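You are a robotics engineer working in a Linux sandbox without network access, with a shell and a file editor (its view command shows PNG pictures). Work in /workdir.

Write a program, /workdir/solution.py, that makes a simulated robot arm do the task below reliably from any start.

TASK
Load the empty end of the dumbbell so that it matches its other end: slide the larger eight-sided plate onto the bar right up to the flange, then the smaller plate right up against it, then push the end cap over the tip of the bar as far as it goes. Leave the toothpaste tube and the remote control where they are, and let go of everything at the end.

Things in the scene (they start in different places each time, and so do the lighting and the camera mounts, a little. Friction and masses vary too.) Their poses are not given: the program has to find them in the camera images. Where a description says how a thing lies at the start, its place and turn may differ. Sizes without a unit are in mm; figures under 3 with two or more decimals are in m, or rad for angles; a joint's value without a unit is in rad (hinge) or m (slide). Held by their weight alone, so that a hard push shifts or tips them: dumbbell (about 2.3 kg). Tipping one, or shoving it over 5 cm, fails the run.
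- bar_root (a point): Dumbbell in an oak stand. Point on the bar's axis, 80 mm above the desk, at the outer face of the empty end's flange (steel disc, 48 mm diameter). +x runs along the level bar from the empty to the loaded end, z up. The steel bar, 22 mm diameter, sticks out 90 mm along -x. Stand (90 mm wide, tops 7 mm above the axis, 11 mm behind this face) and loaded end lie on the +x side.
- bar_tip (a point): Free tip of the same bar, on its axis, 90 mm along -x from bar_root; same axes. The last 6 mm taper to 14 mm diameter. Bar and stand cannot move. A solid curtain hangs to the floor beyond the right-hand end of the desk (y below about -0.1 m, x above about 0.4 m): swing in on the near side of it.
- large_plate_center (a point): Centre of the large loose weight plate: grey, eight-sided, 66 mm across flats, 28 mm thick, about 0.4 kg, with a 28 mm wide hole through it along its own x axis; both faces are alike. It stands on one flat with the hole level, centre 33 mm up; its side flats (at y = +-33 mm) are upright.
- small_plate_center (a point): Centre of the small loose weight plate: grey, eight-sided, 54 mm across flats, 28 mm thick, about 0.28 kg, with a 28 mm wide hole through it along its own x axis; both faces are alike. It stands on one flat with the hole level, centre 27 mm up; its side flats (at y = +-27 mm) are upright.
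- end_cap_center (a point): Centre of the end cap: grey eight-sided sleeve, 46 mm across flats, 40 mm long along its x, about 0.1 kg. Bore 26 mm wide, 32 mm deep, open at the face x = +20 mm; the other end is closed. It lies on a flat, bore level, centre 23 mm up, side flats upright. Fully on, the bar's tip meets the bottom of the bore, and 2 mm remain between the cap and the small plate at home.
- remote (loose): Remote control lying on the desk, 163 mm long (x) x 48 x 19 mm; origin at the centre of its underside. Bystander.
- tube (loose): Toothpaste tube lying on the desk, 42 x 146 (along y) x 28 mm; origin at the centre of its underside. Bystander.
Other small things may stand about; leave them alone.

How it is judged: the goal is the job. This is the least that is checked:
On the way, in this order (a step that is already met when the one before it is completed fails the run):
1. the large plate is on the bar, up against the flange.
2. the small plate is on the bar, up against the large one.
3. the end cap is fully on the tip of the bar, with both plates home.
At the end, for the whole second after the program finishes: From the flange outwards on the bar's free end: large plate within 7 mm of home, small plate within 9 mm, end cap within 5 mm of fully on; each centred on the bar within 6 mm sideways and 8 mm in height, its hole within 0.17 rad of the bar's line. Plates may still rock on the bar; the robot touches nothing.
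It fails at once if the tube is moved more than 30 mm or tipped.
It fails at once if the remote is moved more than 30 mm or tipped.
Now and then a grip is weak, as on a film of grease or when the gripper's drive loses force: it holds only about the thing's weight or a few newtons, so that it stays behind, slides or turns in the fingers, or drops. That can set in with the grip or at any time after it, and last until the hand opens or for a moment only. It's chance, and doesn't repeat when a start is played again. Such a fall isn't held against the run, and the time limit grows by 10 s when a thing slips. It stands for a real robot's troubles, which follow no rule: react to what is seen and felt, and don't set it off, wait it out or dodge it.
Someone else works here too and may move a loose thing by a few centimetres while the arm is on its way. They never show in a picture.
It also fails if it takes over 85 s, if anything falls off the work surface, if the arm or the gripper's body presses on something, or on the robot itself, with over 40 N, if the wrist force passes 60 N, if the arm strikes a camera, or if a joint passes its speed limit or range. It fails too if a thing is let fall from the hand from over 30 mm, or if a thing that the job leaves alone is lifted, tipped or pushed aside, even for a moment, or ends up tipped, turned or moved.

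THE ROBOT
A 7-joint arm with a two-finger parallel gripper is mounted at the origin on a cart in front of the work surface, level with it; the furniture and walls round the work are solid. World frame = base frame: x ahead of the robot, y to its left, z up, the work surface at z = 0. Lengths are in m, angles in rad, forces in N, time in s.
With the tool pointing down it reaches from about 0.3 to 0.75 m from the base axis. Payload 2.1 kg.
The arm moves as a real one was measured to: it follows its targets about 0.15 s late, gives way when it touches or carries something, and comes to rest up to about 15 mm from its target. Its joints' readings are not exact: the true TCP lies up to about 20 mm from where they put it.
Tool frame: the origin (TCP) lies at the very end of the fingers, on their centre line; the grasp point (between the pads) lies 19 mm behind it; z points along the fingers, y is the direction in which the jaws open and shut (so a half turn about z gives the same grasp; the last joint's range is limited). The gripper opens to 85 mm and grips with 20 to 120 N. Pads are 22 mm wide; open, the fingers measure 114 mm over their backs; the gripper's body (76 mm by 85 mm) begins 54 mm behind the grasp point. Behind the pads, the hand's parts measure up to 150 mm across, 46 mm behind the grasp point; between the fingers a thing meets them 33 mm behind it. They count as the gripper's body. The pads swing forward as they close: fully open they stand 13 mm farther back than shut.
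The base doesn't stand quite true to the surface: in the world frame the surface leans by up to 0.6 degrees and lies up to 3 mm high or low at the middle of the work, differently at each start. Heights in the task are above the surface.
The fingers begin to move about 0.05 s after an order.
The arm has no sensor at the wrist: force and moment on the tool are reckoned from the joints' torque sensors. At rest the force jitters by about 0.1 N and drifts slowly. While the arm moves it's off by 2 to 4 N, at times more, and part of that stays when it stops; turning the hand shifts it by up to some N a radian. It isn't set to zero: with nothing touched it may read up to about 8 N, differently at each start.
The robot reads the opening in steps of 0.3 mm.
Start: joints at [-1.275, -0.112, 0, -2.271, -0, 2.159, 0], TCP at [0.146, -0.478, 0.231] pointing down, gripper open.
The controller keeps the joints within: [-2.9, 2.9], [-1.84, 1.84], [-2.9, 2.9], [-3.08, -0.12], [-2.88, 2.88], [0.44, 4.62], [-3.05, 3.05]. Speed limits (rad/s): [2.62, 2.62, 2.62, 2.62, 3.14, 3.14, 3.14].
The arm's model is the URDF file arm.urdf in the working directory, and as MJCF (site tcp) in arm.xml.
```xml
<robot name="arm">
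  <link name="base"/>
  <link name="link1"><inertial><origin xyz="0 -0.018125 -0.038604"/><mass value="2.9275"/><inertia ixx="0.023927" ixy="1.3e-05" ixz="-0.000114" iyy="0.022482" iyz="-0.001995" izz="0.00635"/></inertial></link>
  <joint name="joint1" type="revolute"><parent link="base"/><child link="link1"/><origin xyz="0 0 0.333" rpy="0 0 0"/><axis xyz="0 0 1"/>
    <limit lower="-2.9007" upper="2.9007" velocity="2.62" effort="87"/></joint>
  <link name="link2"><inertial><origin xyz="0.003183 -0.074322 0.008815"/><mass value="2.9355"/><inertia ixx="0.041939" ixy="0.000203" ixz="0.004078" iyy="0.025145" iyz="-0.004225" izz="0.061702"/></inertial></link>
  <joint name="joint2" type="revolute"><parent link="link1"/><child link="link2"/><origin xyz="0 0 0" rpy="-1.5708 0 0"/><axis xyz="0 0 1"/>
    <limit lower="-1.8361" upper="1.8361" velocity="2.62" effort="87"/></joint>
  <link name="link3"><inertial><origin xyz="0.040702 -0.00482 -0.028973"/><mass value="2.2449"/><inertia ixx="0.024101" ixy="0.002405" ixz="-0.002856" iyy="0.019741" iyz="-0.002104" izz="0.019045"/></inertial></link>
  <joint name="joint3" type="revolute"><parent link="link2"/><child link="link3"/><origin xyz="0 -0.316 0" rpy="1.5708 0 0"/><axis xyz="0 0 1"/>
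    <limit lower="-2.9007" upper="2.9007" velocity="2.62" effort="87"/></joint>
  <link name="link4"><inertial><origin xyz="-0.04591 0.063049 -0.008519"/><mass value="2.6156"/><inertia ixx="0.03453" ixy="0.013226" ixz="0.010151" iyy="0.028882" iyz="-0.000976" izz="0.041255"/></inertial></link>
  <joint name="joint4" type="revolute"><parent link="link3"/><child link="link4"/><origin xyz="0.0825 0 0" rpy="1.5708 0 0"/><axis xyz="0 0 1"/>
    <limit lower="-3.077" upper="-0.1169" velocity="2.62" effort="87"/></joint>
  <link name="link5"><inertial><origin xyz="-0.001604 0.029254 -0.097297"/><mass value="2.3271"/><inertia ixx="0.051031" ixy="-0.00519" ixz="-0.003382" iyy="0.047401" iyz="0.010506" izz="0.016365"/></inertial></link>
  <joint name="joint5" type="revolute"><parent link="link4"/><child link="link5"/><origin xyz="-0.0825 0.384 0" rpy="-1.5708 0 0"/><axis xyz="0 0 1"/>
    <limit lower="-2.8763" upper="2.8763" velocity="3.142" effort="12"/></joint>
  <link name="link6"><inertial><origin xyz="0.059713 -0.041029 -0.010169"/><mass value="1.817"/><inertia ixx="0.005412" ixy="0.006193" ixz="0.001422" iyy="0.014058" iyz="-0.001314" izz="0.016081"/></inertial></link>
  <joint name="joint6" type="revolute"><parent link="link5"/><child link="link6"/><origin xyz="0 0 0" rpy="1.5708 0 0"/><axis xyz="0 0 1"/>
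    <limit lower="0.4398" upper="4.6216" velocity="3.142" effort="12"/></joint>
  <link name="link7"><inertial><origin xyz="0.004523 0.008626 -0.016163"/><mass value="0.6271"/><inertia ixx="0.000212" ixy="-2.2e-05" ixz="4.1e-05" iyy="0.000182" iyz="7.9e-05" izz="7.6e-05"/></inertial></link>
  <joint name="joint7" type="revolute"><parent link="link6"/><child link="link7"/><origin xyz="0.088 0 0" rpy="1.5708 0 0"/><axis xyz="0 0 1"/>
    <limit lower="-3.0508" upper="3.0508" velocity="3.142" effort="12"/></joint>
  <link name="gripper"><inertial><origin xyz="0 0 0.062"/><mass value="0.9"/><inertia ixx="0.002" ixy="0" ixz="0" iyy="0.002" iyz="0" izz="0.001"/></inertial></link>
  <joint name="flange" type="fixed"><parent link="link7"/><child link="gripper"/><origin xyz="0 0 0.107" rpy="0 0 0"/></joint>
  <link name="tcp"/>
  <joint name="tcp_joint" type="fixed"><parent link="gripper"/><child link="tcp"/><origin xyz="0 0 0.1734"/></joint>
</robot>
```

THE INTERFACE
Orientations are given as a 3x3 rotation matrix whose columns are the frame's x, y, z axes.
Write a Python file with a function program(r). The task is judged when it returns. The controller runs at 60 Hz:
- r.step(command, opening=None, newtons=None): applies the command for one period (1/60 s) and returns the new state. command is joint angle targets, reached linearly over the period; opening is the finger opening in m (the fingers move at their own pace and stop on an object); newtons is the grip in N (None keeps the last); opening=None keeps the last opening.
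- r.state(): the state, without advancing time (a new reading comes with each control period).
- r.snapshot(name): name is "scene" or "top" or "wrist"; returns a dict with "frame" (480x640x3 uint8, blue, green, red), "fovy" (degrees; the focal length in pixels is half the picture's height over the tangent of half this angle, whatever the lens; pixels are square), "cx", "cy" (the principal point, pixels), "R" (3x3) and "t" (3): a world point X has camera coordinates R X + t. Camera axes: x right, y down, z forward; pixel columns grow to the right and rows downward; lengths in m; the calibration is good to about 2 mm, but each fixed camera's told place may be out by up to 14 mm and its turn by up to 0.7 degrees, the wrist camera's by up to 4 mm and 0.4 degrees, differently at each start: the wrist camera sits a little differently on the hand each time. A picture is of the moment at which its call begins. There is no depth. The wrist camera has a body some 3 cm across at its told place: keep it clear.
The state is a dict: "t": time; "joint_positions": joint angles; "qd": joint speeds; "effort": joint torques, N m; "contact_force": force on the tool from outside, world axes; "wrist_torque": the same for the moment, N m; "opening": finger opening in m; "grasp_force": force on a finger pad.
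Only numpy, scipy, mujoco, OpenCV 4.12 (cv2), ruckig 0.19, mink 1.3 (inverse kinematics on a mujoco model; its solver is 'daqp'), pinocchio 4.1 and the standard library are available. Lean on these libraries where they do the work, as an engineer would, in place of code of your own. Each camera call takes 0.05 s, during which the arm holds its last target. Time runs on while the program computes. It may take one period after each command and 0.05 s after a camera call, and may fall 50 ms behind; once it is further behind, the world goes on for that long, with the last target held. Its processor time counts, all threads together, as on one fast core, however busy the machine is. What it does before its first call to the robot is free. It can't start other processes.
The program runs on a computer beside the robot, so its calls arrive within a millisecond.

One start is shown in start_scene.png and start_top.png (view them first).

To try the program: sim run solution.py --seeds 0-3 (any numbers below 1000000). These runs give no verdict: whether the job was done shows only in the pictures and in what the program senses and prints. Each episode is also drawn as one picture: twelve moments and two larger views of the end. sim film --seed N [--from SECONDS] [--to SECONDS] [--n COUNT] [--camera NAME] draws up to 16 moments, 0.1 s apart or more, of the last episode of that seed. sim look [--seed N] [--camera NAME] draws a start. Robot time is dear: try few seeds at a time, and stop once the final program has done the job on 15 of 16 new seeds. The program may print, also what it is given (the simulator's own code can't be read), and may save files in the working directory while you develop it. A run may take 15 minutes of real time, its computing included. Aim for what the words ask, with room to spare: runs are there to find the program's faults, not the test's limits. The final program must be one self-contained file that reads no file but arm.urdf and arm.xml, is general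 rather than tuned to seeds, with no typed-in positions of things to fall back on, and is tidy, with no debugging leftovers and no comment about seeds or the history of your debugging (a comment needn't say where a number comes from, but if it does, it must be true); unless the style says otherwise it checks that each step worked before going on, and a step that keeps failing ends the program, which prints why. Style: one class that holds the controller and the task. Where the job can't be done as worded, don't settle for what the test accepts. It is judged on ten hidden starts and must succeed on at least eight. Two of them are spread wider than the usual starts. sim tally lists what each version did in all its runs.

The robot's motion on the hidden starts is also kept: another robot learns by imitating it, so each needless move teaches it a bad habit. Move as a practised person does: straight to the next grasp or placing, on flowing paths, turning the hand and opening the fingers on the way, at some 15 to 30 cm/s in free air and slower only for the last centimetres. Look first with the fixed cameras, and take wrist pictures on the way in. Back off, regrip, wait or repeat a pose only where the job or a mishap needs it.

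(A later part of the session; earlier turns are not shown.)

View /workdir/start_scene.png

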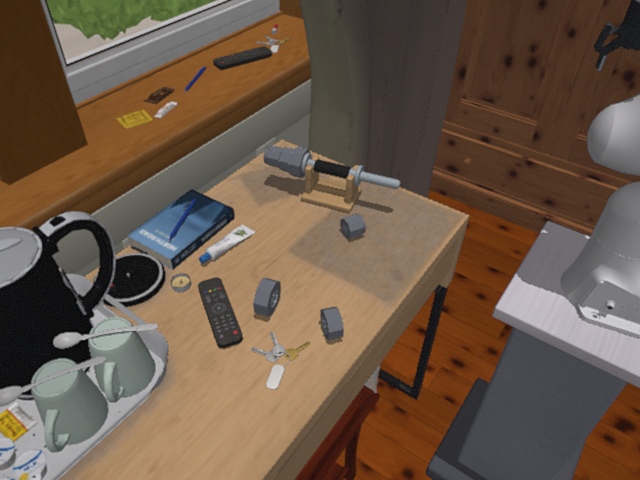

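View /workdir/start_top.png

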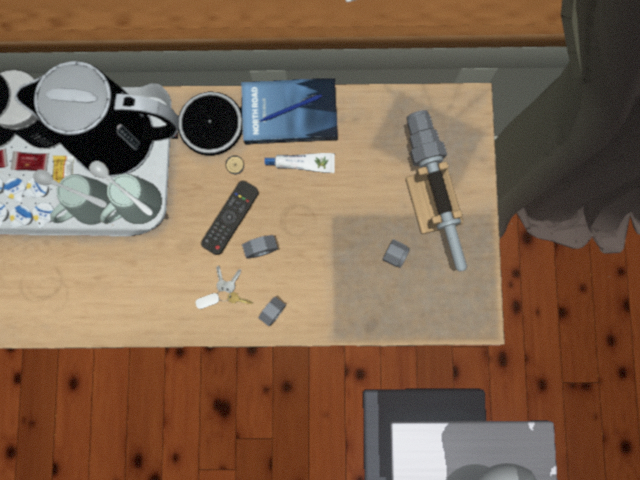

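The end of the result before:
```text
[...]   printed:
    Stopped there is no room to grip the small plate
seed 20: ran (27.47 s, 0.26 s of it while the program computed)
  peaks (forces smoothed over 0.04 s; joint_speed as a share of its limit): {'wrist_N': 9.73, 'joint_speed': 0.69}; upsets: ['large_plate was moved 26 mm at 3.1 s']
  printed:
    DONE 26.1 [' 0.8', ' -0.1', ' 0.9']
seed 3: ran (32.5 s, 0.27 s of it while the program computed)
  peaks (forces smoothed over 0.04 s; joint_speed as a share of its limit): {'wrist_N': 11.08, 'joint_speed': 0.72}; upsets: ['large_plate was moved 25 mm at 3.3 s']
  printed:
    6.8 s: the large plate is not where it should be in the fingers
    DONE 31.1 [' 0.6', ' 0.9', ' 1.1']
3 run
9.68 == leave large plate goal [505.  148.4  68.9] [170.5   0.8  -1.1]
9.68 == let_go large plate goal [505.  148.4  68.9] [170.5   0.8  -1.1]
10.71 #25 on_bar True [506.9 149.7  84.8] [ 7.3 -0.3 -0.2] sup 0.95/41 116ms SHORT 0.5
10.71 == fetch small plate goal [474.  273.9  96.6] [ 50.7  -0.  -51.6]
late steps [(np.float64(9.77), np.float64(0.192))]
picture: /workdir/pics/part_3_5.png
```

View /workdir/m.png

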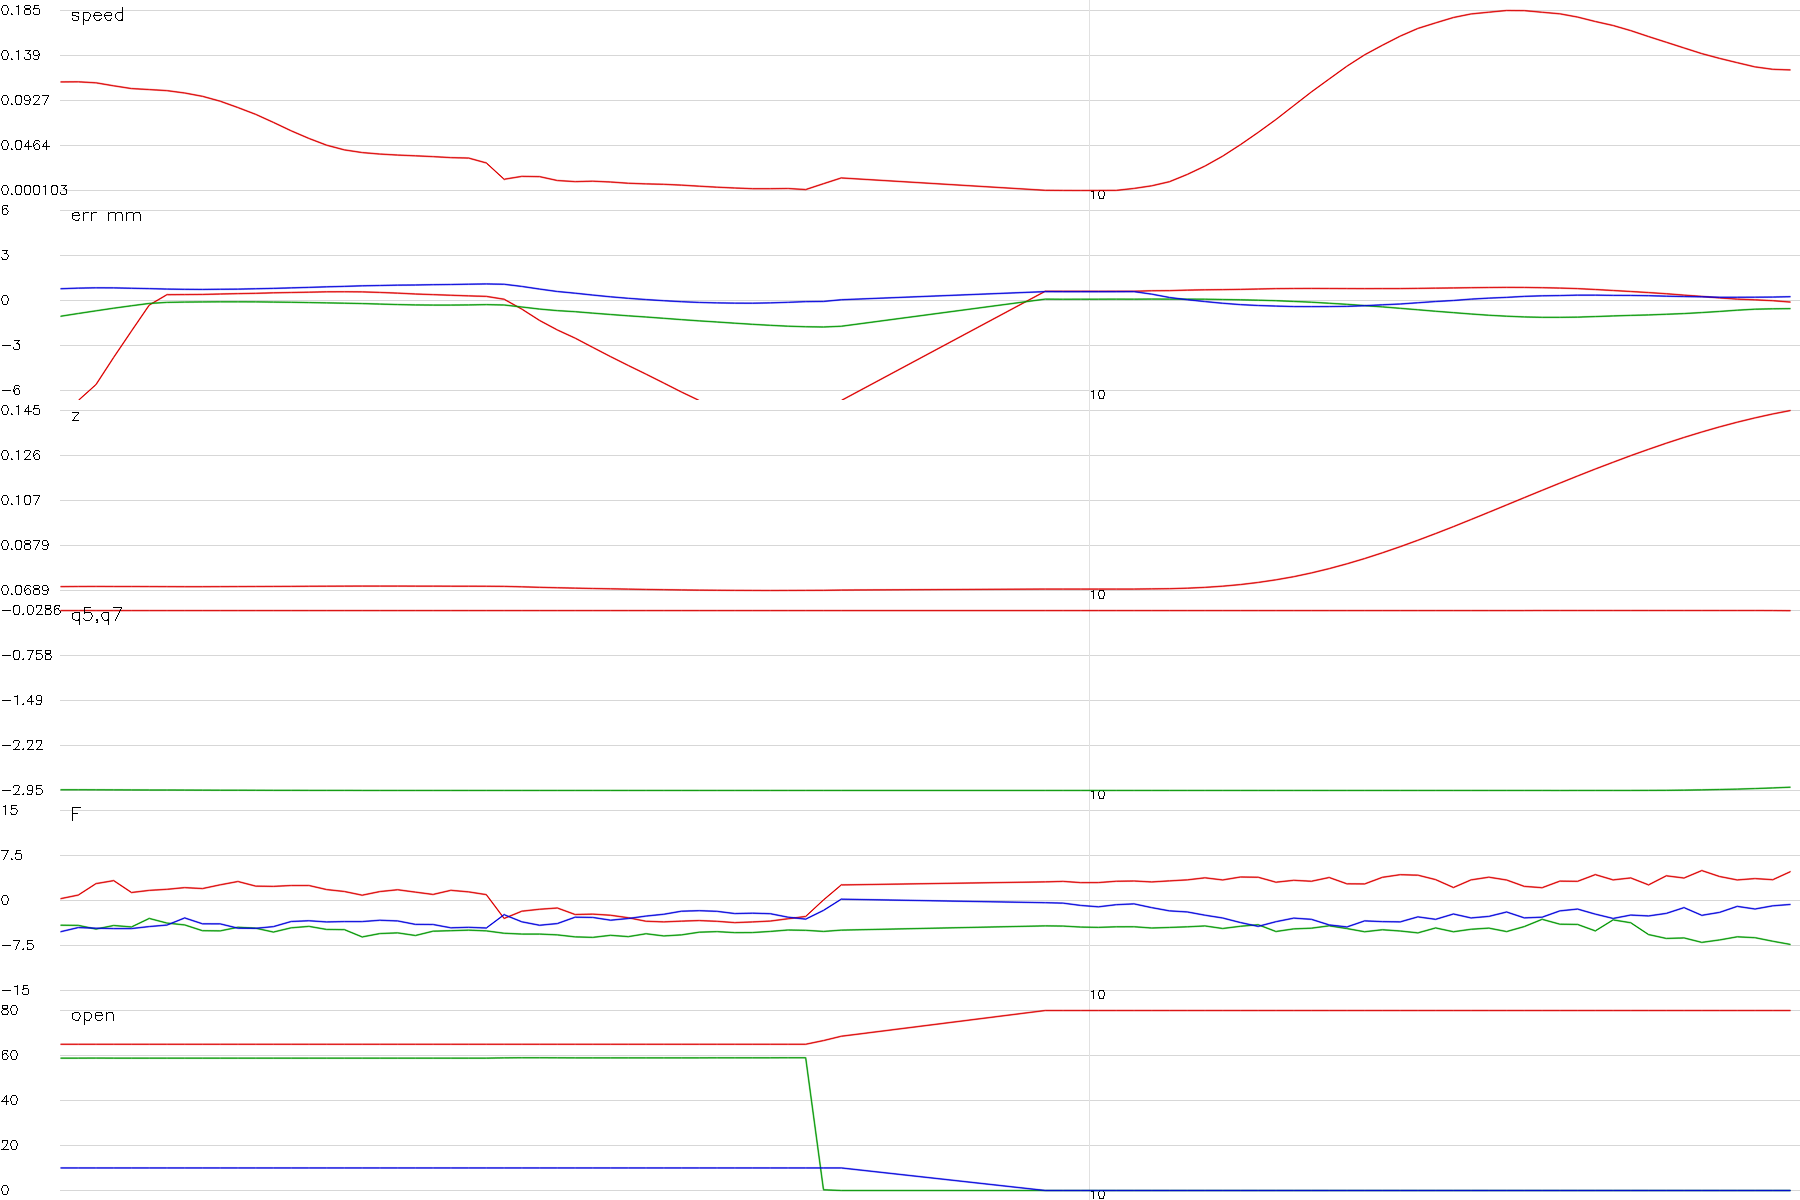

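```bash
cd /workdir; python show.py 3 e | sed -n '1,45p'; python show.py 3 i "[12,13,14,15,16,17]"; python show.py 20 e | grep -A12 'fetch small'; for s in 3 20 7 8 2; do python show.py $s e | grep on_bar; done
```

View /workdir/m2.png

```text
0.15 == fetch large plate goal [ 145.7 -478.2  229.8] [-0.   0.  -0.2]
2.47 #3 bar True [427.9  95.9  88.3] [13.6 -0.1  0. ] sup 0.95/39 14ms
3.68 #4 part True [675.1 279.   40.3] [22.1  0.   0. ] sup 0.84/37 15ms
3.95 #5 part True [673.5 276.3  41.7] [22.  0.  0.] sup 1.00/70 6ms
4.22 #6 part True [674.3 275.1  42.3] [22.1  0.   0. ] sup 0.97/70 2ms
4.48 #7 part True [673.3 276.2  43.2] [22.  0.  0.] sup 0.84/70 3ms
5.02 == grip large plate goal [675.2 273.6  29.6] [-165.7   13.8    0. ]
6.12 == carry large plate goal [668.2 283.1  78.2] [-166.6   13.8    0. ]
6.48 #8 held False [  0.4   0.  -12.3] [0.  1.5 0. ] sup 0.15/100 81ms
6.80 #9 held False [  0.4   0.  -12.3] [0.  1.5 0. ] sup 0.14/100 104ms
6.80 == recover large plate goal [379.7  85.6  75.9] [-179.1   -6.2   -1.6]
7.15 == put_down large plate goal [555.4 243.1  75.9] [-170.9    6.9   -0.6]
8.78 == let_go large plate goal [495.4 242.8  28.5] [-168.9    0.    -1.6]
8.85 == fetch large plate goal [492.7 240.9 149.5] [-168.9    0.    -1.6]
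8.92 #10 part True [494.7 243.3  40.7] [24.5  0.   0. ] sup 0.68/47 23ms
10.42 #11 part True [496.1 243.6  38.2] [24.  0.  0.] sup 1.00/70 7ms
10.68 #12 part True [495.3 242.4  36.4] [23.5  0.   0. ] sup 0.97/70 4ms
10.95 #13 part True [497.1 241.9  32.8] [23.9  0.   0. ] sup 0.97/70 7ms
11.22 #14 part True [497.2 242.5  33.3] [24.  0.  0.] sup 0.93/70 7ms
11.48 #15 part True [496.7 242.9  33.3] [24.1  0.   0. ] sup 0.87/70 3ms
11.75 #16 part True [495.5 243.7  34. ] [24.3  0.   0. ] sup 0.83/70 5ms
12.18 == grip large plate goal [495.5 243.7  20. ] [-1.9 -0.   0. ]
12.35 == carry large plate goal [495.5 243.7  20. ] [-1.9 -0.   0. ]
12.72 #17 held True [ -2.4   0.2 -15.7] [0.4 1.7 0.1] sup 0.90/99 12ms
13.03 #18 held True [ -2.4   0.2 -15.7] [0.5 1.7 0.1] sup 0.90/99 14ms
13.35 #19 held True [ -2.4   0.3 -15.8] [0.5 1.7 0.1] sup 0.88/99 11ms
13.67 #20 held True [ -2.4   0.3 -15.8] [0.6 1.8 0.1] sup 0.88/99 12ms
13.98 #21 held True [ -2.3   0.3 -15.8] [0.6 1.7 0.1] sup 0.89/99 12ms
14.30 #22 held True [ -2.2   0.2 -15.7] [0.5 1.7 0.2] sup 0.86/99 7ms
14.52 #23 held True [ -2.2   0.2 -15.7] [0.6 1.8 0.2] sup 0.91/99 10ms
14.52 #23 bar True [428.9 101.3  83.2] [13.1 -0.5  0. ] sup 0.97/38 12ms rel [-53.1  41.8   4.5]
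14.62 == slide_on large plate goal [378.3  91.3  67.1] [-179.9   -7.    -2.3]
14.73 #24 held True [ -2.2   0.2 -15.8] [0.6 1.8 0.2] sup 0.90/99 12ms
14.73 #24 bar True [428.7 101.   83.5] [13.2 -0.5  0. ] sup 0.97/29 8ms rel [-52.6  15.2   3.7]
14.95 #25 held True [ -2.2   0.2 -15.7] [0.5 1.7 0.2] sup 0.90/99 10ms
14.95 #25 bar True [428.5 100.8  82.9] [13.4 -0.6 -0. ] sup 1.00/30 12ms rel [-46.5   1.6  -0. ]
15.17 #26 held True [ -2.2   0.2 -15.7] [0.6 1.7 0.2] sup 0.89/99 12ms
15.17 #26 bar True [428.3 100.4  82.7] [13.5 -0.6  0. ] sup 1.00/38 8ms rel [-33.4   1.3   1.1]
15.38 #27 held True [ -2.2   0.2 -15.7] [0.6 1.7 0.2] sup 0.78/99 8ms
15.38 #27 bar True [428.3 100.2  82.7] [13.5 -0.7  0. ] sup 1.00/40 8ms rel [-21.7   1.1   0.5]
15.75 #28 bar True [430.  100.2  82.9] [13.5 -0.8 -0. ] sup 0.88/48 6ms rel [-3.8  0.9  0.1]
16.12 #29 bar True [429.   99.   83.4] [13.5 -0.8  0. ] sup 0.86/36 10ms rel [37.4  1.1 -0. ]
16.75 == leave large plate goal [499.5 118.6  67.2] [-179.    -7.2   -1.9]
16.75 == let_go large plate goal [499.5 118.6  67.2] [-179.    -7.2   -1.9]
17.65 #30 on_bar True [502.2 117.3  82.1] [13.5 -1.5  8.3] sup 0.89/38 13ms SHORT 0.6
9.82 == fetch small plate goal [684.6 255.4 143.7] [151.3  13.8  -0. ]
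10.22 #22 part True [683.9 227.4  36.1] [170.7   0.    0. ] sup 0.98/63 10ms
10.48 #23 part True [683.9 225.4  40.2] [170.5   0.    0. ] sup 0.97/70 6ms
10.75 #24 part True [683.8 224.7  39.2] [170.5   0.    0. ] sup 0.99/70 6ms
11.02 #25 part True [683.3 225.   38.8] [170.6   0.    0. ] sup 1.00/70 4ms
11.28 #26 part True [682.6 225.5  38.7] [170.7   0.    0. ] sup 0.99/70 5ms
11.55 #27 part True [682.2 225.9  39. ] [170.7   0.    0. ] sup 0.99/70 5ms
11.82 #28 part True [681.6 226.4  39. ] [170.9   0.    0. ] sup 0.97/70 6ms
12.35 == grip small plate goal [679.6 223.3  25.4] [152.7  13.8   0. ]
13.47 == carry small plate goal [681.4 235.   74. ] [151.9  13.8   0. ]
13.83 #29 held True [  0.7  -0.3 -11.1] [-0.2 -3.  -0.2] sup 0.62/102 11ms
14.15 #30 held True [  0.8  -0.3 -10.9] [-0.3 -3.1 -0.3] sup 0.61/102 12ms
14.47 #31 held True [  0.8  -0.3 -10.9] [-0.3 -3.3 -0.5] sup 0.63/102 8ms
17.65 #30 on_bar True [502.2 117.3  82.1] [13.5 -1.5  8.3] sup 0.89/38 13ms SHORT 0.6
24.87 #46 on_bar True [475.7 110.9  80.2] [13.6 -1.3  2.9] sup 0.91/35 17ms SHORT 0.9
31.00 #60 on_bar True [440.6 103.2  79.4] [15.2 -1.3  7.1] sup 0.63/30 19ms SHORT 1.1
9.82 #21 on_bar True [500.7  85.5  87.2] [11.7 -1.1 -4.8] sup 0.80/35 10ms SHORT 0.8
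18.17 #40 on_bar True [474.6  81.4  87.8] [12.6 -1.1 -0.4] sup 0.66/32 18ms SHORT -0.1
25.97 #59 on_bar True [437.8  74.4  86.2] [12.5 -1.2 -5.4] sup 0.57/28 22ms SHORT 0.9
9.95 #23 on_bar True [565.9  44.4  85.4] [ 5.6 -0.6 -6.4] sup 0.82/34 8ms SHORT 1.0
17.28 #39 on_bar True [539.5  42.8  85.3] [ 5.9 -1.4 -8.2] sup 0.77/35 9ms SHORT 0.4
24.35 #54 on_bar True [502.8  39.8  85.1] [ 5.8 -1.3 -7.4] sup 0.69/29 10ms SHORT 1.4
10.33 #24 on_bar True [543.5  -8.2  84.3] [17.8 -0.4 -5. ] sup 0.90/31 10ms SHORT 0.4
17.05 #41 on_bar True [515.9 -16.4  84.6] [18.8 -1.1 -6. ] sup 0.78/32 14ms SHORT 0.5
26.25 #61 on_bar True [480.5 -27.   84. ] [18.3 -1.1  1.8] sup 0.79/33 14ms SHORT 1.4
10.02 #23 on_bar True [608.9  54.   84.1] [ 2.3 -0.4 -1.6] sup 0.82/34 8ms SHORT 1.3
16.50 #40 on_bar True [582.5  52.8  84.7] [ 2.8 -1.6 -8.3] sup 0.78/32 18ms SHORT 1.0
24.70 #59 on_bar True [546.2  54.8  83.7] [ 1.9 -1.4 -4.2] sup 0.83/29 20ms SHORT 0.9
```

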